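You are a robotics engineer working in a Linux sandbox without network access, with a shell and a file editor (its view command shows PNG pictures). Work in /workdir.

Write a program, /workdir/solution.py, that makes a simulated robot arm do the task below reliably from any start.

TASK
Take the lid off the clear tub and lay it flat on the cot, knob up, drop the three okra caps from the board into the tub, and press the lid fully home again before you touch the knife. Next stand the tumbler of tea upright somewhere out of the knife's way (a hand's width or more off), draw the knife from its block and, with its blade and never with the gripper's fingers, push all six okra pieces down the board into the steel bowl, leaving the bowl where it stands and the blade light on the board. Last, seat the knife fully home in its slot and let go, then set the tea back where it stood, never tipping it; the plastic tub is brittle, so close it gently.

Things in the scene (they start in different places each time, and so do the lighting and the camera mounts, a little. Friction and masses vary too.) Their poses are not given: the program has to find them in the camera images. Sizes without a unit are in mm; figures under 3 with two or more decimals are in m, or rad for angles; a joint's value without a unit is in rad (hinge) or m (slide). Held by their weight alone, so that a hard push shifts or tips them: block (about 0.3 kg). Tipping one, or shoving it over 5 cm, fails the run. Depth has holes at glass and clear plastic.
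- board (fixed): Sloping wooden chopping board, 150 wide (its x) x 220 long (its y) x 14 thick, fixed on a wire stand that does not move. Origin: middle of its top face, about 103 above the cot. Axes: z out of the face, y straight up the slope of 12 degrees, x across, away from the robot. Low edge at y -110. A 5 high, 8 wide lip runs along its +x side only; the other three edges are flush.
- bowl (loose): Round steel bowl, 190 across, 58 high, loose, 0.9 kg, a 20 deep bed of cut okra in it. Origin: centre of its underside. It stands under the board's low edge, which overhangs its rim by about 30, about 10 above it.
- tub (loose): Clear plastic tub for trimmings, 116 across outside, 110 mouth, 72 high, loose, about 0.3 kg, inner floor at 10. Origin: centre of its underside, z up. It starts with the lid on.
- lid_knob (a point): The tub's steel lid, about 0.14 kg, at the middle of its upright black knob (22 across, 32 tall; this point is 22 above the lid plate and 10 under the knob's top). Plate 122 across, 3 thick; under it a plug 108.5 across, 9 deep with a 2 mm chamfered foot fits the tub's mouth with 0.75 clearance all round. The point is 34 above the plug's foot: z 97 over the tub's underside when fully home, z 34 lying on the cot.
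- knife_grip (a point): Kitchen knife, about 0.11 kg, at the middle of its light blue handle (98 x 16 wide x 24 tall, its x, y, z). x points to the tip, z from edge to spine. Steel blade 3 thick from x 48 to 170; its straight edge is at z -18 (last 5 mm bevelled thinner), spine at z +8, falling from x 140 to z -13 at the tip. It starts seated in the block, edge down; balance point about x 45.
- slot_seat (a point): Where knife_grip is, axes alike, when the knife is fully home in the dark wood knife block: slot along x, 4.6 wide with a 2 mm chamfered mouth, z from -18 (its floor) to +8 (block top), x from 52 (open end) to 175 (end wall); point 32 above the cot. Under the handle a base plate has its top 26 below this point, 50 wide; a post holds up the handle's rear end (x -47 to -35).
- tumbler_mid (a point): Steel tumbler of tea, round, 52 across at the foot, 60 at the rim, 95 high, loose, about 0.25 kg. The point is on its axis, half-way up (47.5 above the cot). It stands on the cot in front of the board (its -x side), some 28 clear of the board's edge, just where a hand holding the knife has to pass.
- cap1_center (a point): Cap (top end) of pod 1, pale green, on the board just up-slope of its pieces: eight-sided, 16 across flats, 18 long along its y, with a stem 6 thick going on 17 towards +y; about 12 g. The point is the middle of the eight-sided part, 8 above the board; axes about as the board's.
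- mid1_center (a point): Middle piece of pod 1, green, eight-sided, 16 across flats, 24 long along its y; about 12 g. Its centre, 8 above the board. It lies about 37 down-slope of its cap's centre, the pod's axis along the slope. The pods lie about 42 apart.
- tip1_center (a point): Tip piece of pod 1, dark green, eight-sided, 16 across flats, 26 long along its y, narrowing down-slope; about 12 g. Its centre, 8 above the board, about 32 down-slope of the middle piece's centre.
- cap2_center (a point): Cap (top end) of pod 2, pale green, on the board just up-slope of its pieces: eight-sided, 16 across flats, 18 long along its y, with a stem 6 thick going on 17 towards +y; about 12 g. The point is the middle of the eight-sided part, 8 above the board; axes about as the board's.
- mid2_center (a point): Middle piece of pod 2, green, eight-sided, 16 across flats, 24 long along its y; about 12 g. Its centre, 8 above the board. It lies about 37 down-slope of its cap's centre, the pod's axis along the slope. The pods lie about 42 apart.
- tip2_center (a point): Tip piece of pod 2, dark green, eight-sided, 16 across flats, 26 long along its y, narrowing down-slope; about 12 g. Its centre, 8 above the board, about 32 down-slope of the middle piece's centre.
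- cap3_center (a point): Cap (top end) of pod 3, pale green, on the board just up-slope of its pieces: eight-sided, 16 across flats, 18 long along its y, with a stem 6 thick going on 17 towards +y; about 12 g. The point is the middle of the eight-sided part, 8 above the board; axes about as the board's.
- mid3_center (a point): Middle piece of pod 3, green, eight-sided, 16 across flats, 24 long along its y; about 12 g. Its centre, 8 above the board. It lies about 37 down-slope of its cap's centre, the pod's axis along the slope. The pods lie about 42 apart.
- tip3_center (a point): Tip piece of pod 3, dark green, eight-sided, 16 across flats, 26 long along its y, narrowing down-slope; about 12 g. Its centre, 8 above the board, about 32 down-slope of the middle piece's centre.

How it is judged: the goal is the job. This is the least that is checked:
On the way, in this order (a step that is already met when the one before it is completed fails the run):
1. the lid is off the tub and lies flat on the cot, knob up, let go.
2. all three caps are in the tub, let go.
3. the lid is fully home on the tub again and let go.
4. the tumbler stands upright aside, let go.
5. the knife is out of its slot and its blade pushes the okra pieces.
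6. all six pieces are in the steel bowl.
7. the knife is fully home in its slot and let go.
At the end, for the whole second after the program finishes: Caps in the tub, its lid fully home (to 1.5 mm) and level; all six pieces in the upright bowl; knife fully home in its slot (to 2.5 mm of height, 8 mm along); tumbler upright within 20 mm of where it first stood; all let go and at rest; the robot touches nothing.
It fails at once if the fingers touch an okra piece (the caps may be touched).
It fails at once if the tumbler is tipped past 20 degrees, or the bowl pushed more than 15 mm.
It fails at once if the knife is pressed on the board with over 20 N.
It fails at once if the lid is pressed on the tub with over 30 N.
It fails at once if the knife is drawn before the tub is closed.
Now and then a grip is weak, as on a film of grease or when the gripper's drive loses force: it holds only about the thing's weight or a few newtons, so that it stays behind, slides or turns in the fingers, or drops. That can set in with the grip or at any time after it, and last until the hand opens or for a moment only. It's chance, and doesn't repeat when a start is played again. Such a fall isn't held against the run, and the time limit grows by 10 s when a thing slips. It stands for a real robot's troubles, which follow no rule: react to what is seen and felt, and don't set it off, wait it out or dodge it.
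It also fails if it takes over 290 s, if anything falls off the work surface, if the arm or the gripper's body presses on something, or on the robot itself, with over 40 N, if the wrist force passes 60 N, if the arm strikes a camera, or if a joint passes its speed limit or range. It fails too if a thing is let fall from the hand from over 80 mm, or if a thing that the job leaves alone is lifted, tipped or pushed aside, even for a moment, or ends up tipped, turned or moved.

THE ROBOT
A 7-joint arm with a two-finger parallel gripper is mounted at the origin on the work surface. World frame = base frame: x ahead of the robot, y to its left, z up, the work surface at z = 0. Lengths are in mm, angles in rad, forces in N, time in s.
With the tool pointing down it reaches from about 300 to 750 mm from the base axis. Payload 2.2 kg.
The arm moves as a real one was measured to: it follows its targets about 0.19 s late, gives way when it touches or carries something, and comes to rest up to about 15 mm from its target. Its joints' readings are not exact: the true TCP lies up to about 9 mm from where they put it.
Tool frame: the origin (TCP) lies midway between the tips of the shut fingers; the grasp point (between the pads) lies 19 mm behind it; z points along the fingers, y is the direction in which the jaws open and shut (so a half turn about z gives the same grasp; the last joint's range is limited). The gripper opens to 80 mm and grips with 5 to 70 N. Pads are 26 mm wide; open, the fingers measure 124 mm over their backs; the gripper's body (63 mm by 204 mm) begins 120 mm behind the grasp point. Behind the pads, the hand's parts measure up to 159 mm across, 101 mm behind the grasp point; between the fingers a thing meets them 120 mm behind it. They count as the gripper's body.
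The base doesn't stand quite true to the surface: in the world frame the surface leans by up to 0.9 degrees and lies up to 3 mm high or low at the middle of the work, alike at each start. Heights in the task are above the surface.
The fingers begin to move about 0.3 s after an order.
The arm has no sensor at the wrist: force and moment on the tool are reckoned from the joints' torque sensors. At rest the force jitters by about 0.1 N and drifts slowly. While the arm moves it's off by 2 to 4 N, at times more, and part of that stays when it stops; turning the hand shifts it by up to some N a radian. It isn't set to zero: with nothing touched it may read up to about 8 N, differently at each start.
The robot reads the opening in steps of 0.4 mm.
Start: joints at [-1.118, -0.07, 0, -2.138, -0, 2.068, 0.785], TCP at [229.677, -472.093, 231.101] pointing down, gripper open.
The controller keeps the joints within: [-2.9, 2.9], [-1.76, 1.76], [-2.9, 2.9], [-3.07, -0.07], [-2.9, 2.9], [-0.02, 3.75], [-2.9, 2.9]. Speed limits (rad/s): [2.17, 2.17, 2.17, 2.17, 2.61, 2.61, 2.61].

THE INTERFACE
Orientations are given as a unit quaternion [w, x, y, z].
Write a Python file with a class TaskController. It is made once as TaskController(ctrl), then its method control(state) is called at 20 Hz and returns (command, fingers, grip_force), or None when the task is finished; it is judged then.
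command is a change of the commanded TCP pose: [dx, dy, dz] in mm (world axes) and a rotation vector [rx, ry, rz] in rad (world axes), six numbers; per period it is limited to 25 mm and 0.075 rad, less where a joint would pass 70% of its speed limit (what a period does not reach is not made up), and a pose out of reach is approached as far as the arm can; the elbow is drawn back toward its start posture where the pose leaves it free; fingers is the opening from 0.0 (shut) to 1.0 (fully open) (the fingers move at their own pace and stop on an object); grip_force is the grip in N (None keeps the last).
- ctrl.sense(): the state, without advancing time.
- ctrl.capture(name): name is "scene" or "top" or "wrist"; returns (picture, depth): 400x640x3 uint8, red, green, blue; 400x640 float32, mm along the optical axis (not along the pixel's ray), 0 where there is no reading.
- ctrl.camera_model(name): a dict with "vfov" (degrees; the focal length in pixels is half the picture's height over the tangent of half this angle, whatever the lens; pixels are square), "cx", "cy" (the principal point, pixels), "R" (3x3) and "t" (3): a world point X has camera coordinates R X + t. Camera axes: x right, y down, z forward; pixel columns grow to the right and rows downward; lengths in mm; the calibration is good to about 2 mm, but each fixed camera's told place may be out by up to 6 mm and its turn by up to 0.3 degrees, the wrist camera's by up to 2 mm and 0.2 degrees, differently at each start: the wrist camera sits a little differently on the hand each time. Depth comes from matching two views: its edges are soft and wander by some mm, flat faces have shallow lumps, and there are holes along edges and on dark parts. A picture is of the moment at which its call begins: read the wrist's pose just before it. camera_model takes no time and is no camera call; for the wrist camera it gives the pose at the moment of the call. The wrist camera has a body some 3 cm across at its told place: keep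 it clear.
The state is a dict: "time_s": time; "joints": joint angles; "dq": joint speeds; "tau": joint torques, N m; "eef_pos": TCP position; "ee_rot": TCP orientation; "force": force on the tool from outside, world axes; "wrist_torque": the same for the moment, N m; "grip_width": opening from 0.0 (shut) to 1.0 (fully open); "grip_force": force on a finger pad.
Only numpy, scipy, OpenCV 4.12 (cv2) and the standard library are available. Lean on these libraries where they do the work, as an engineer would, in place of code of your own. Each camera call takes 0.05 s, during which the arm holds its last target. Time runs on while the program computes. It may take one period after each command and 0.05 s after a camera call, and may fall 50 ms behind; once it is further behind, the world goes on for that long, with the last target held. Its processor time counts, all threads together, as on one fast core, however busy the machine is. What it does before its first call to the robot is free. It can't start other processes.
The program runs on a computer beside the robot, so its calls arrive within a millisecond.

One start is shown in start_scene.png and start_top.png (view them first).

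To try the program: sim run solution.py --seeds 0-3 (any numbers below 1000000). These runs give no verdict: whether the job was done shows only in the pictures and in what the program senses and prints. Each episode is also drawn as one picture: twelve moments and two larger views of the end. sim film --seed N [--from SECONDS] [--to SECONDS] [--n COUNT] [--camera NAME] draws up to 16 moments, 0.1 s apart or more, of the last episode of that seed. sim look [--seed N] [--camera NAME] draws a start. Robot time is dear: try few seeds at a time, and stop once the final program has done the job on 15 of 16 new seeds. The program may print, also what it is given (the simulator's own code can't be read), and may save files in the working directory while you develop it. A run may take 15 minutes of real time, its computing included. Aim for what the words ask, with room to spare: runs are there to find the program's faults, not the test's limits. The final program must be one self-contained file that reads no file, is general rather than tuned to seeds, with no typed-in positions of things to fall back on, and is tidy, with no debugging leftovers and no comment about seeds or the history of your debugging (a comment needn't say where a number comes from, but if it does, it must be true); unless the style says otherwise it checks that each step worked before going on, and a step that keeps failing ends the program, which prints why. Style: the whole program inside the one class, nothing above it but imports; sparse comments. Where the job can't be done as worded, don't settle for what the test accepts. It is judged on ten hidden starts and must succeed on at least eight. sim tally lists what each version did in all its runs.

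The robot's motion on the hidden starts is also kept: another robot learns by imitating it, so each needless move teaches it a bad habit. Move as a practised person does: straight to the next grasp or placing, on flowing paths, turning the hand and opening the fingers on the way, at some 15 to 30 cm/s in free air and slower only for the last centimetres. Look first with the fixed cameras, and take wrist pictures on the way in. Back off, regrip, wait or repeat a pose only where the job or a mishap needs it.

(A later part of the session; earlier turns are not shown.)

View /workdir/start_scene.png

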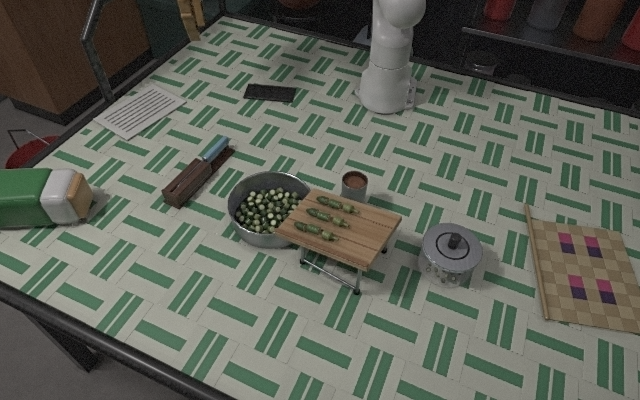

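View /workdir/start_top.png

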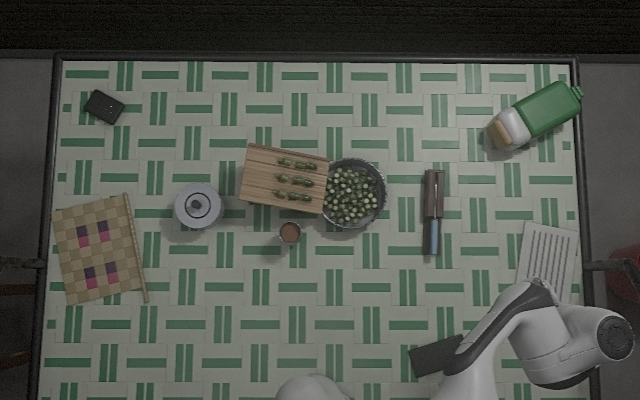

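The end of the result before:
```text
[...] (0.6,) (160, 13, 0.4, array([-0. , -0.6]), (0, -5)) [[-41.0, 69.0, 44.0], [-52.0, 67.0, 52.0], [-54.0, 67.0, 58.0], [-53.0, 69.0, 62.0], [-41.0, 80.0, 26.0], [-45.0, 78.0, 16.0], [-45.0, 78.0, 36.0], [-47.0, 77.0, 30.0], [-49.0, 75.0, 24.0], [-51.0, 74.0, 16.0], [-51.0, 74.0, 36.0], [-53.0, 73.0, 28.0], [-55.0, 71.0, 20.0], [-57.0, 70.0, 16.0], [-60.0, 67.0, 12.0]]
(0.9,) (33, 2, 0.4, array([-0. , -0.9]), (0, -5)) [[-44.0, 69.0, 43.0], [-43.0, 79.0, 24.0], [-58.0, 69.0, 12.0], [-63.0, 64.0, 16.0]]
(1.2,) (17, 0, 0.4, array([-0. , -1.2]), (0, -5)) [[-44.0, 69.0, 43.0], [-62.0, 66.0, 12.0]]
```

```bash
cd /workdir && awk 'length>120{print FILENAME":"NR": "length}' solution.py; md5sum solution.py; time sim run solution.py --seeds 200-203
```

```text
446f9d1e7eddf7d6918b9781a8d6c545  solution.py
seed 200: ran (69.85 s, 0.05 s of it while the program computed)
  peaks (forces smoothed over 0.04 s; joint_speed as a share of its limit): {'wrist_N': 6.66, 'joint_speed': 0.57}
seed 201: ran (70.08 s, 0.12 s of it while the program computed)
  peaks (forces smoothed over 0.04 s; joint_speed as a share of its limit): {'wrist_N': 5.84, 'joint_speed': 0.61}
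seed 202: ran (71.66 s, 0.06 s of it while the program computed)
  peaks (forces smoothed over 0.04 s; joint_speed as a share of its limit): {'wrist_N': 5.57, 'joint_speed': 0.54}
seed 203: ran (71.17 s, 0.07 s of it while the program computed)
  peaks (forces smoothed over 0.04 s; joint_speed as a share of its limit): {'wrist_N': 6.05, 'joint_speed': 0.51}
seed 200 drawn, picture: /workdir/pics/film_71_200.png
seed 201 drawn, picture: /workdir/pics/film_71_201.png
seed 202 drawn, picture: /workdir/pics/film_71_202.png
seed 203 drawn, picture: /workdir/pics/film_71_203.png
4 run

real	4m1.861s
user	0m0.021s
sys	0m0.015s
```

View /workdir/pics/film_71_200.png

View /workdir/pics/film_71_201.png

View /workdir/pics/film_71_202.png

View /workdir/pics/film_71_203.png

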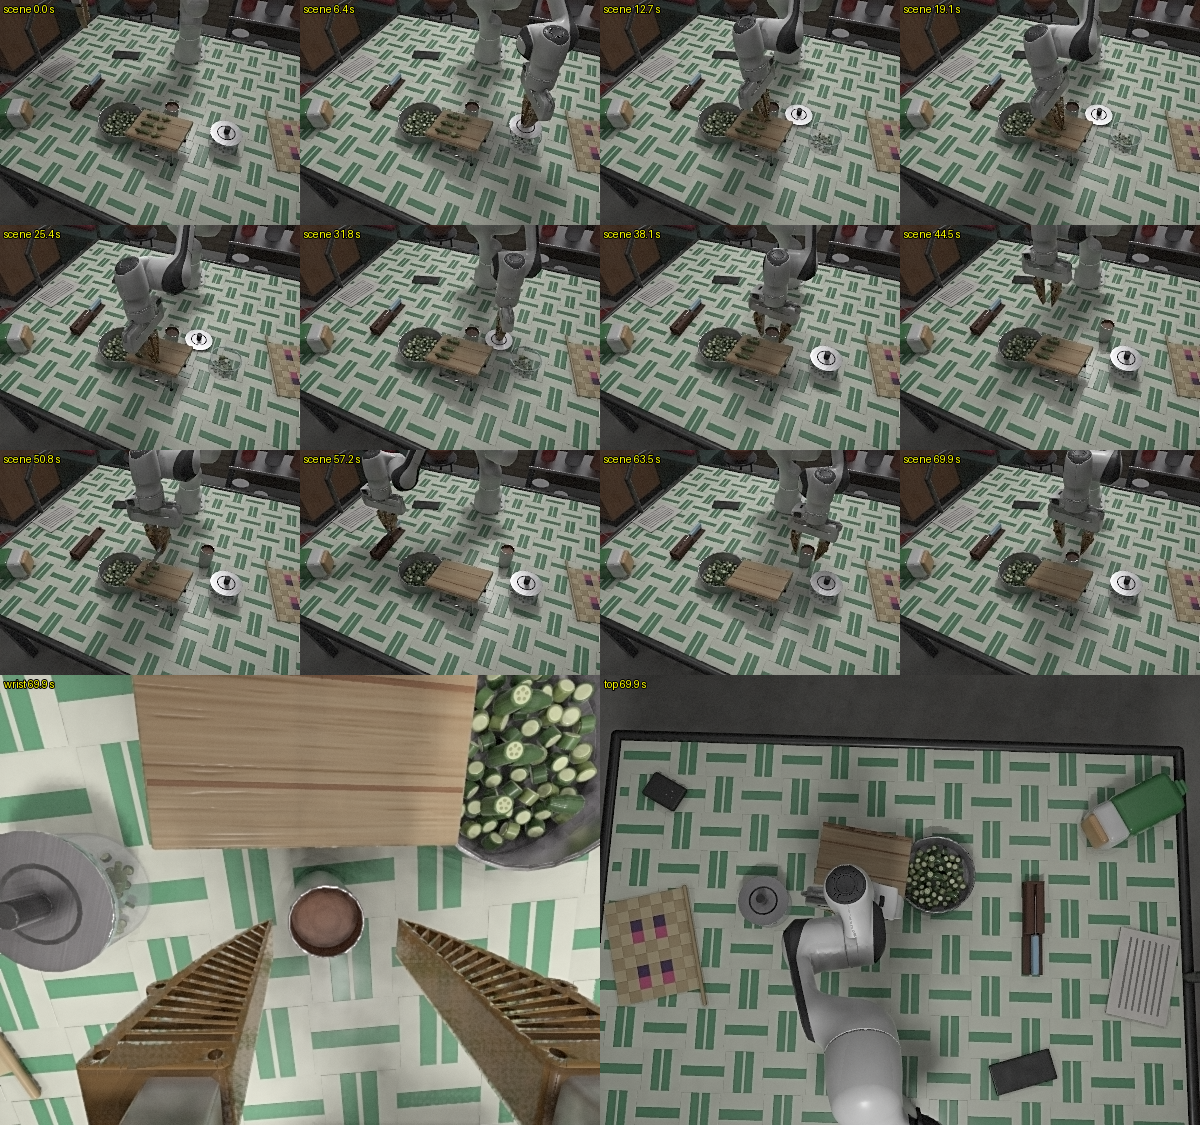

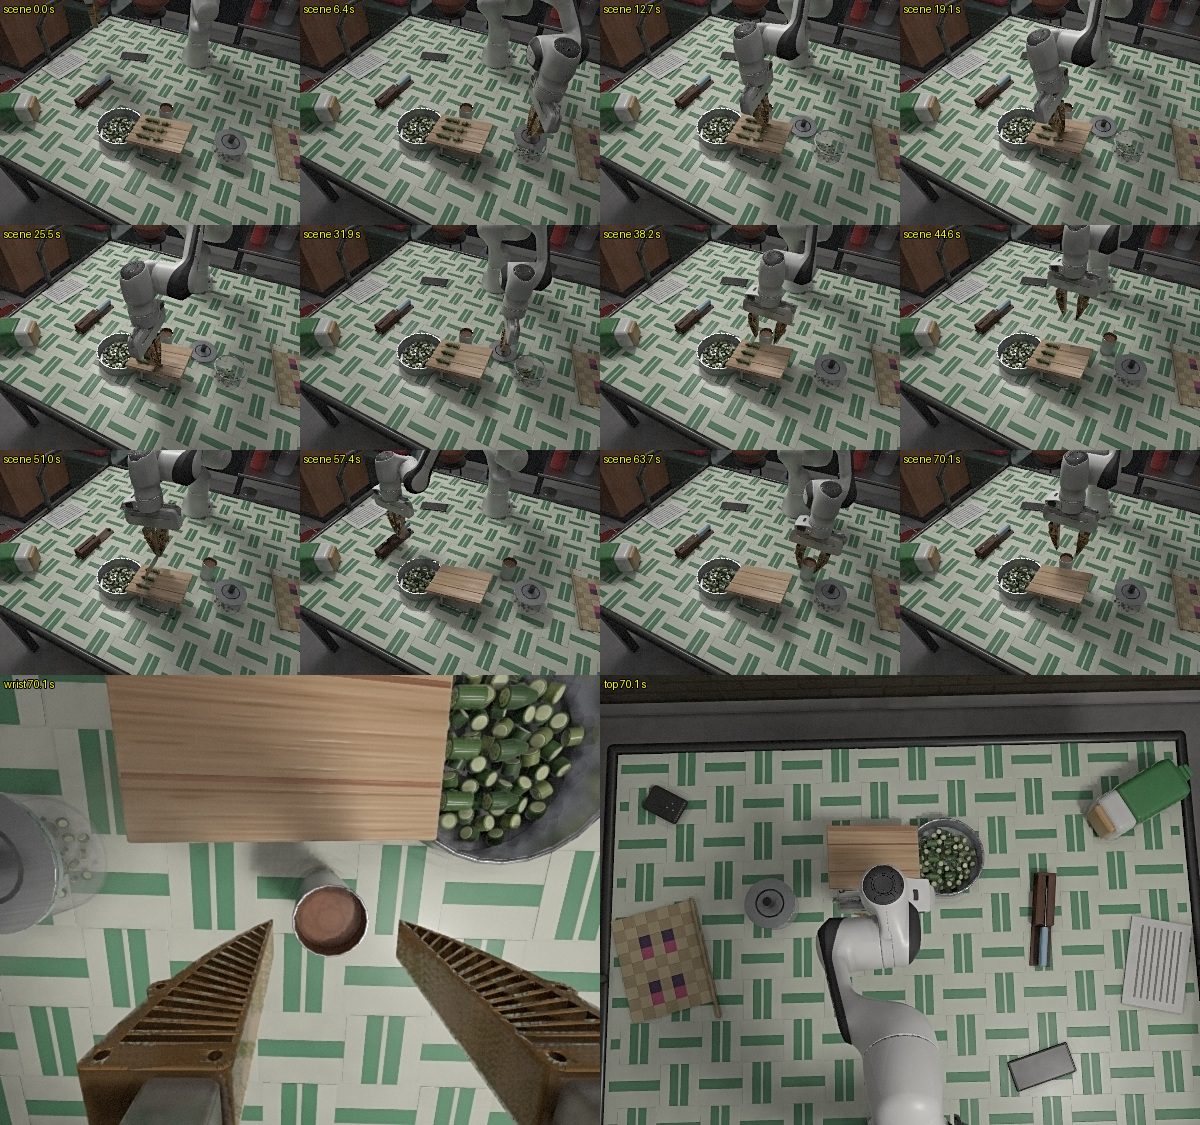

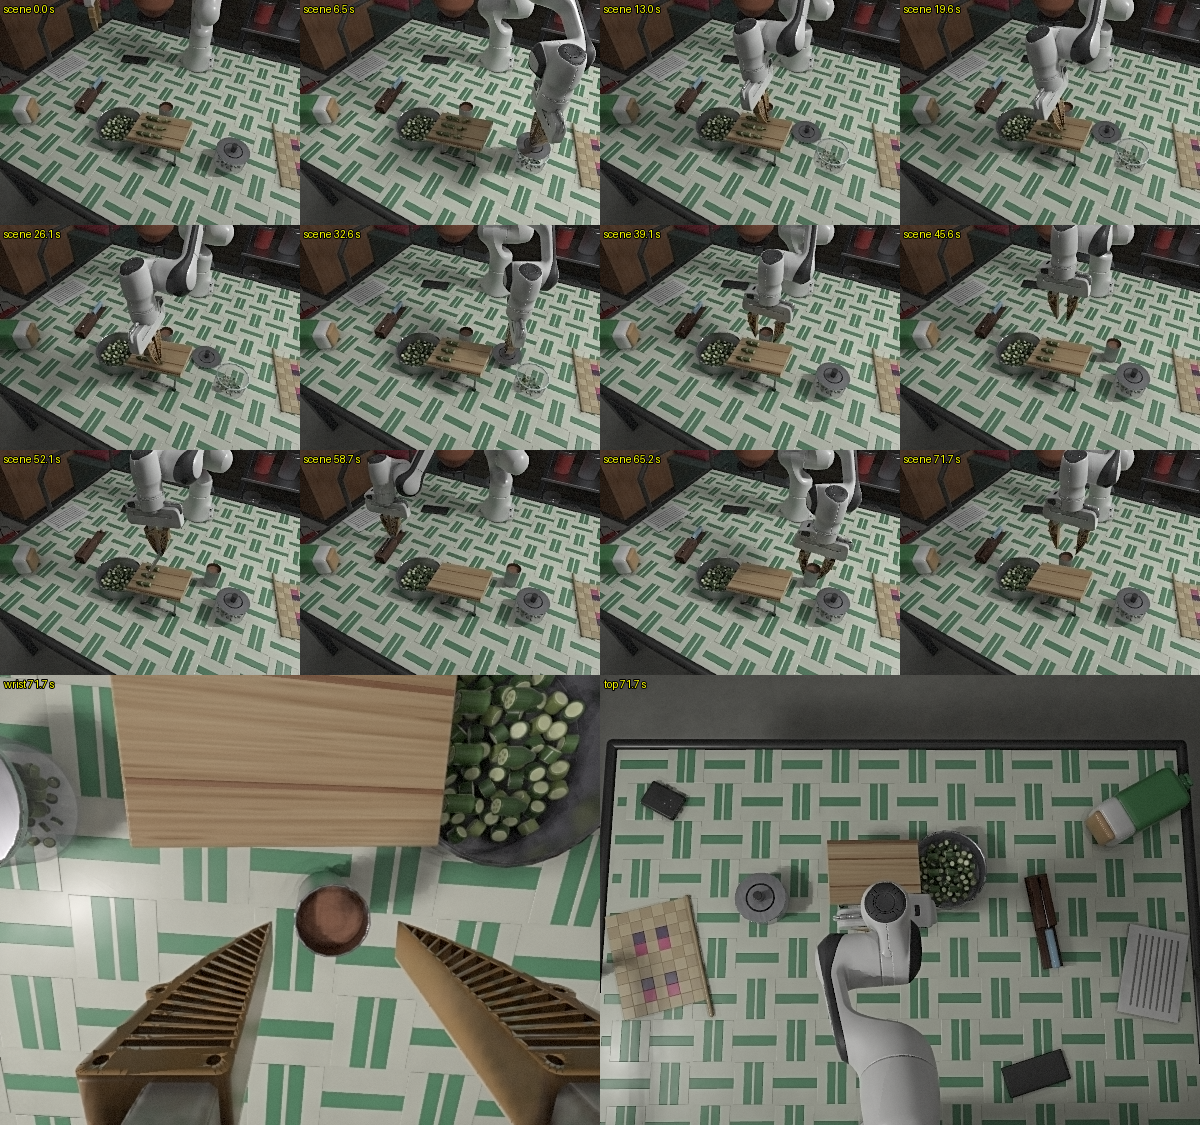

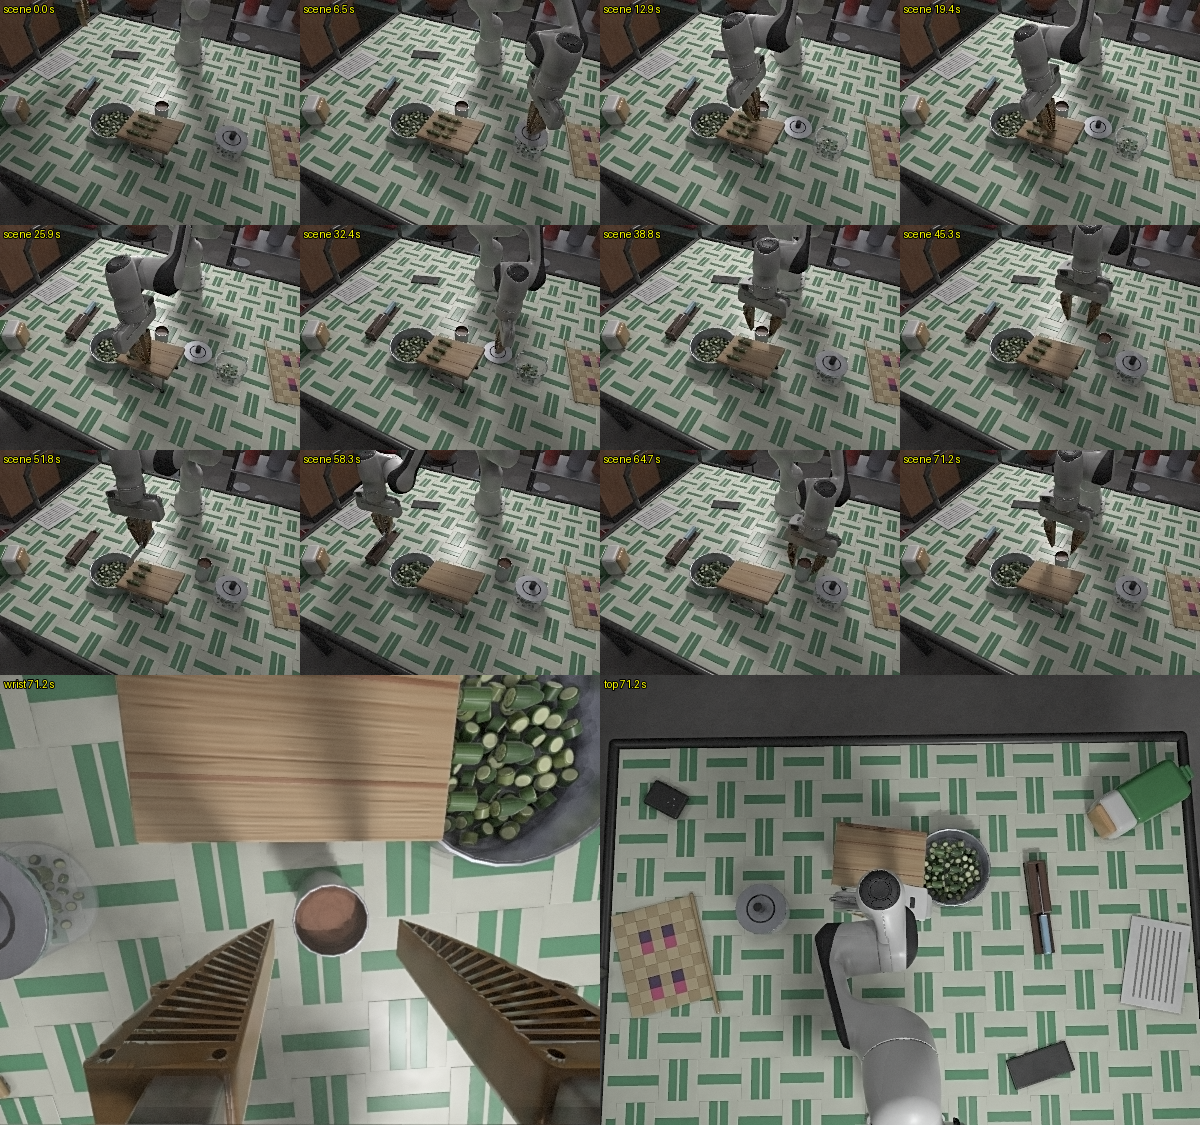

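```bash
cd /workdir && sim run solution.py --seeds 204-207; sim tally | tail -3
```

```text
seed 204: ran (69.13 s, 0.07 s of it while the program computed)
  peaks (forces smoothed over 0.04 s; joint_speed as a share of its limit): {'wrist_N': 5.97, 'joint_speed': 0.57}
seed 205: ran (71.68 s, 0.08 s of it while the program computed)
  peaks (forces smoothed over 0.04 s; joint_speed as a share of its limit): {'wrist_N': 6.04, 'joint_speed': 0.54}
seed 206: ran (72.71 s, 0.06 s of it while the program computed)
  peaks (forces smoothed over 0.04 s; joint_speed as a share of its limit): {'wrist_N': 7.5, 'joint_speed': 0.4}
seed 207: ran (70.47 s, 0.07 s of it while the program computed)
  peaks (forces smoothed over 0.04 s; joint_speed as a share of its limit): {'wrist_N': 5.61, 'joint_speed': 0.57}
seed 204 drawn, picture: /workdir/pics/film_75_204.png
seed 205 drawn, picture: /workdir/pics/film_75_205.png
seed 206 drawn, picture: /workdir/pics/film_75_206.png
seed 207 drawn, picture: /workdir/pics/film_75_207.png
4 run
version 31, dev/r11.py: 1 runs, on seeds 11; peak wrist force 5 N, highest fall 103 mm, largest shift of a thing to be left alone 0 mm
version 32, dev/r13.py: 1 runs, on seeds 13; peak wrist force 7 N, highest fall 54 mm, largest shift of a thing to be left alone 1 mm
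version 33, solution.py as it stands: 8 runs, on seeds 200-207; peak wrist force 8 N, highest fall 30 mm, largest shift of a thing to be left alone 1 mm
```

View /workdir/pics/film_75_204.png

View /workdir/pics/film_75_205.png

View /workdir/pics/film_75_206.png

View /workdir/pics/film_75_207.png

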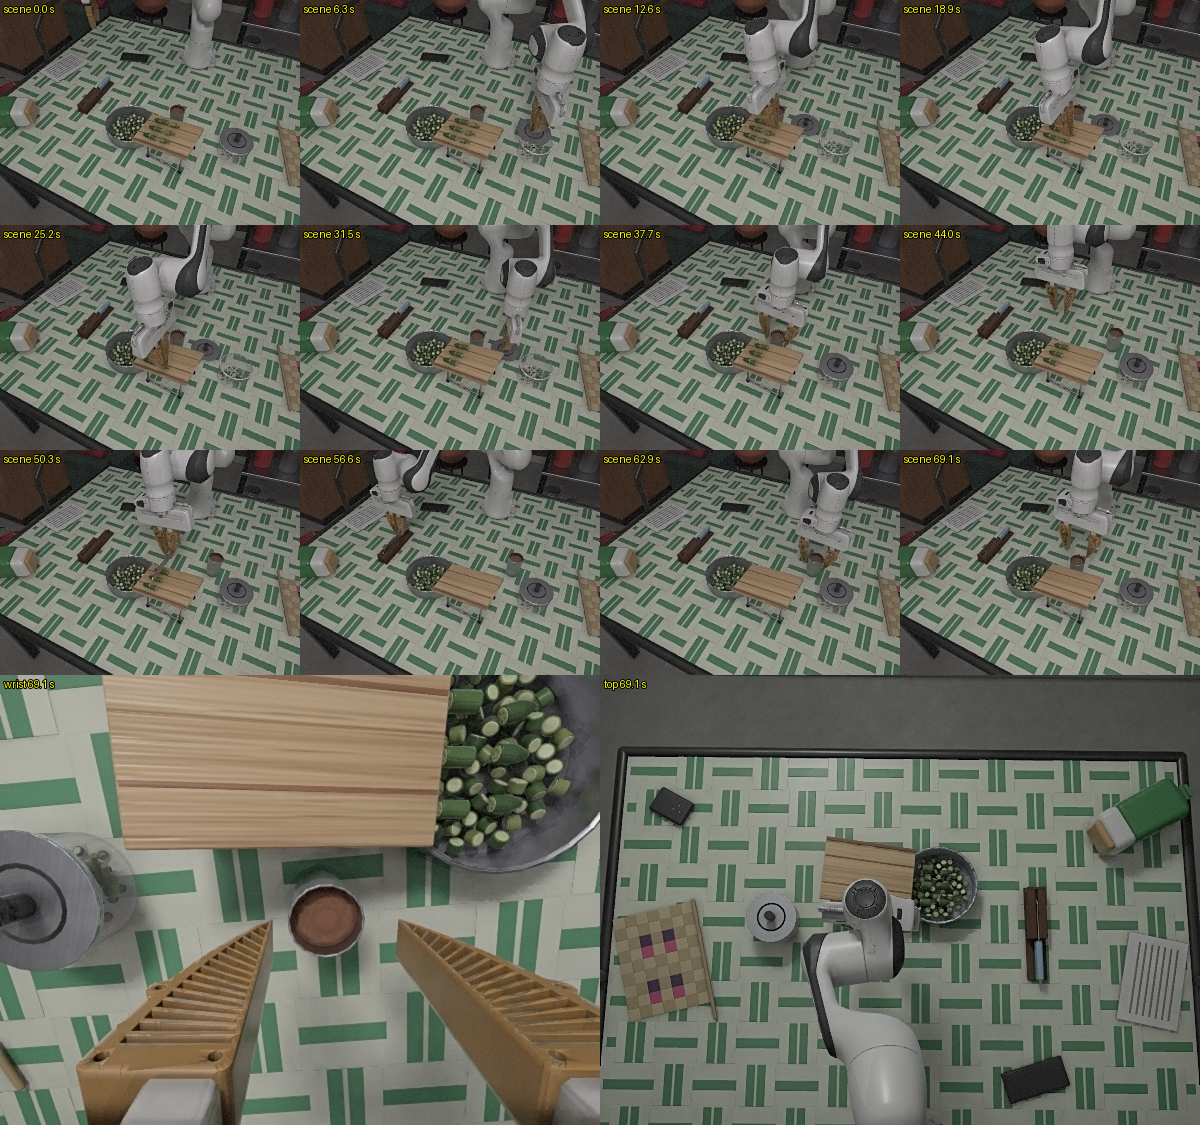

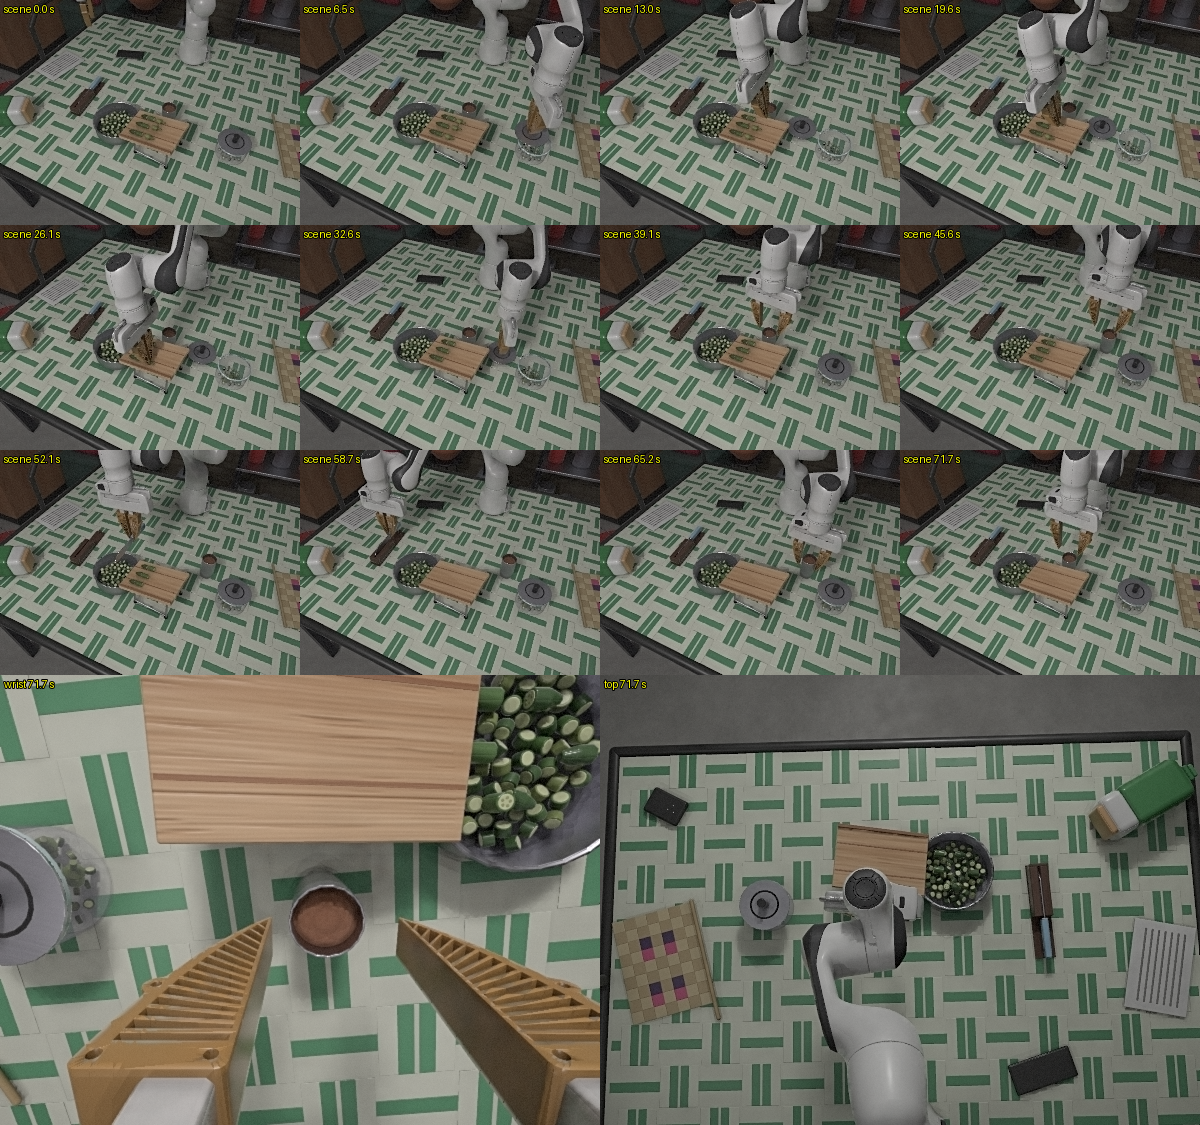

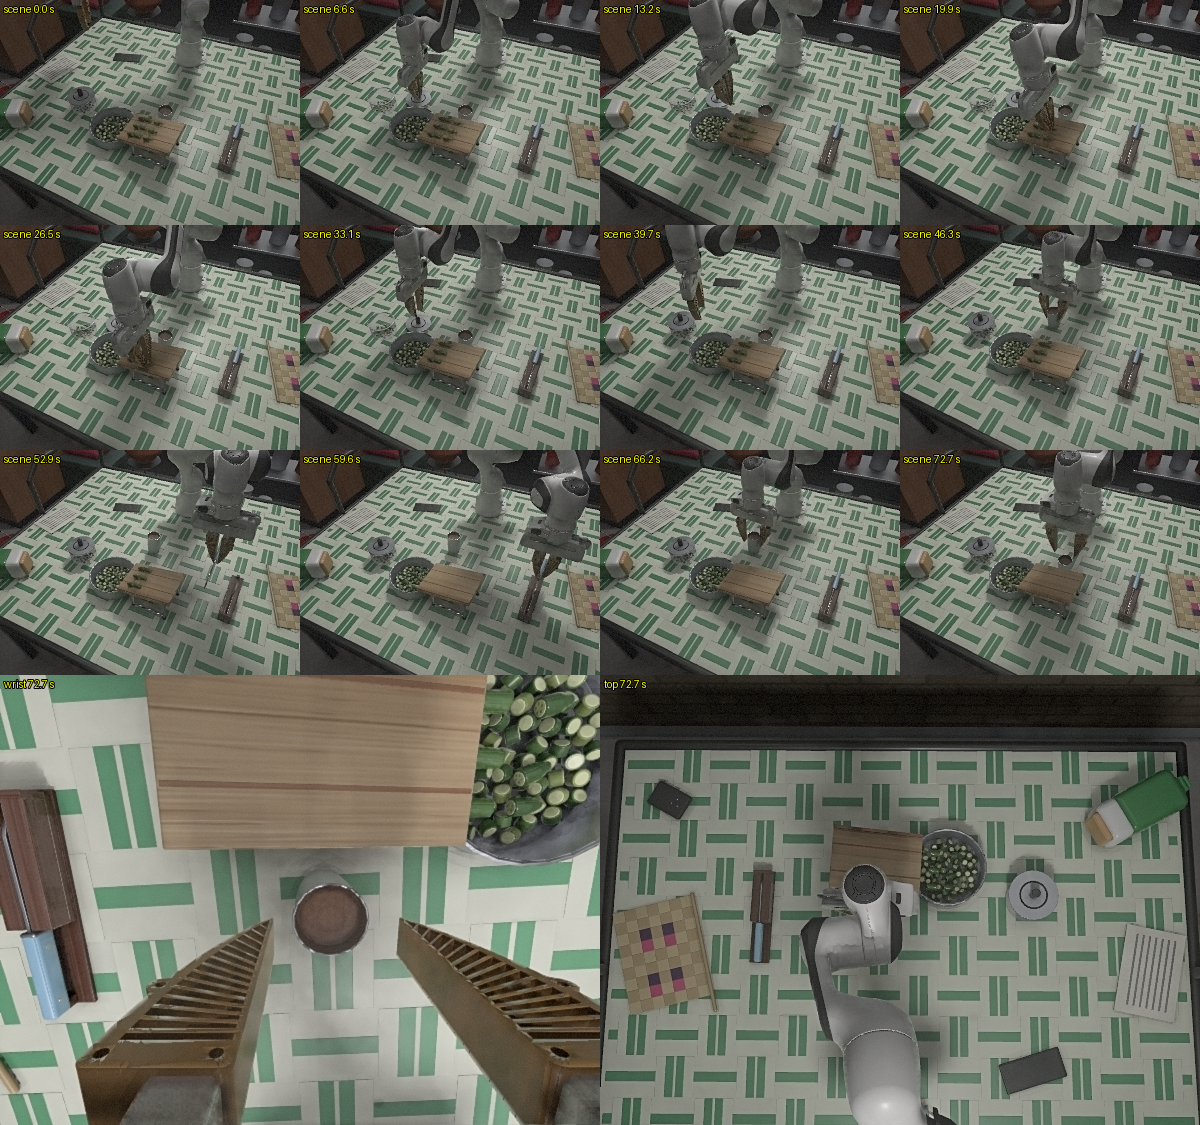

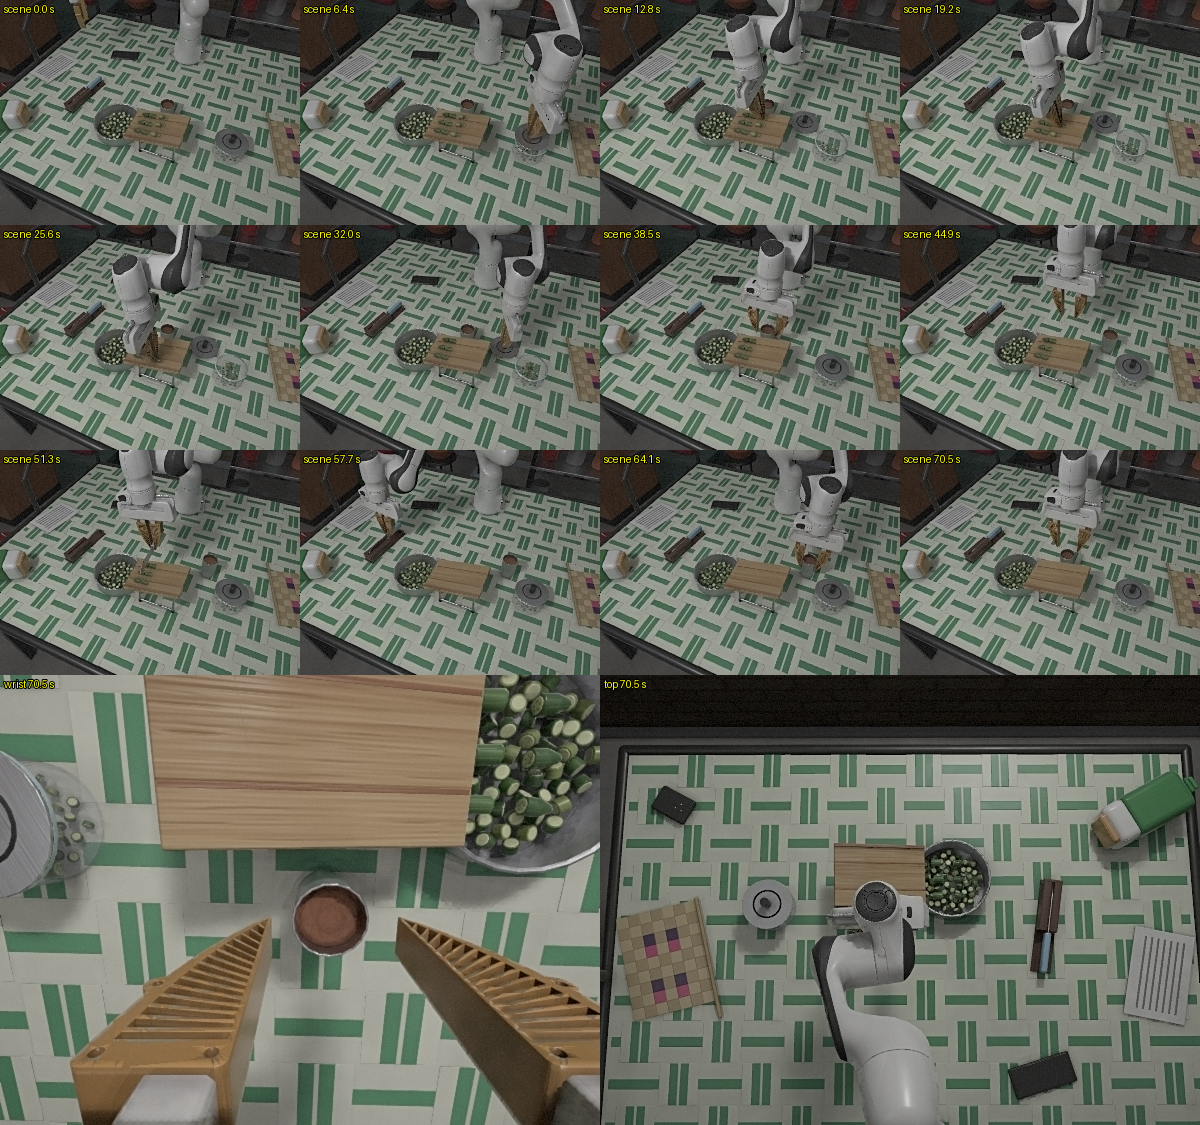

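```bash
cd /workdir && sim run solution.py --seeds 208-211
```

```text
seed 208: ran (70.38 s, 0.12 s of it while the program computed)
  peaks (forces smoothed over 0.04 s; joint_speed as a share of its limit): {'wrist_N': 8.71, 'joint_speed': 0.36}
seed 209: ran (72.71 s, 0.11 s of it while the program computed)
  peaks (forces smoothed over 0.04 s; joint_speed as a share of its limit): {'wrist_N': 7.4, 'joint_speed': 0.4}
seed 210: ran (74.72 s, 0.07 s of it while the program computed)
  peaks (forces smoothed over 0.04 s; joint_speed as a share of its limit): {'wrist_N': 6.24, 'joint_speed': 0.54}
seed 211: ran (70.73 s, 0.12 s of it while the program computed)
  peaks (forces smoothed over 0.04 s; joint_speed as a share of its limit): {'wrist_N': 7.79, 'joint_speed': 0.39}
seed 208 drawn, picture: /workdir/pics/film_79_208.png
seed 209 drawn, picture: /workdir/pics/film_79_209.png
seed 210 drawn, picture: /workdir/pics/film_79_210.png
seed 211 drawn, picture: /workdir/pics/film_79_211.png
4 run
```

View /workdir/pics/film_79_208.png

View /workdir/pics/film_79_209.png

View /workdir/pics/film_79_210.png

View /workdir/pics/film_79_211.png

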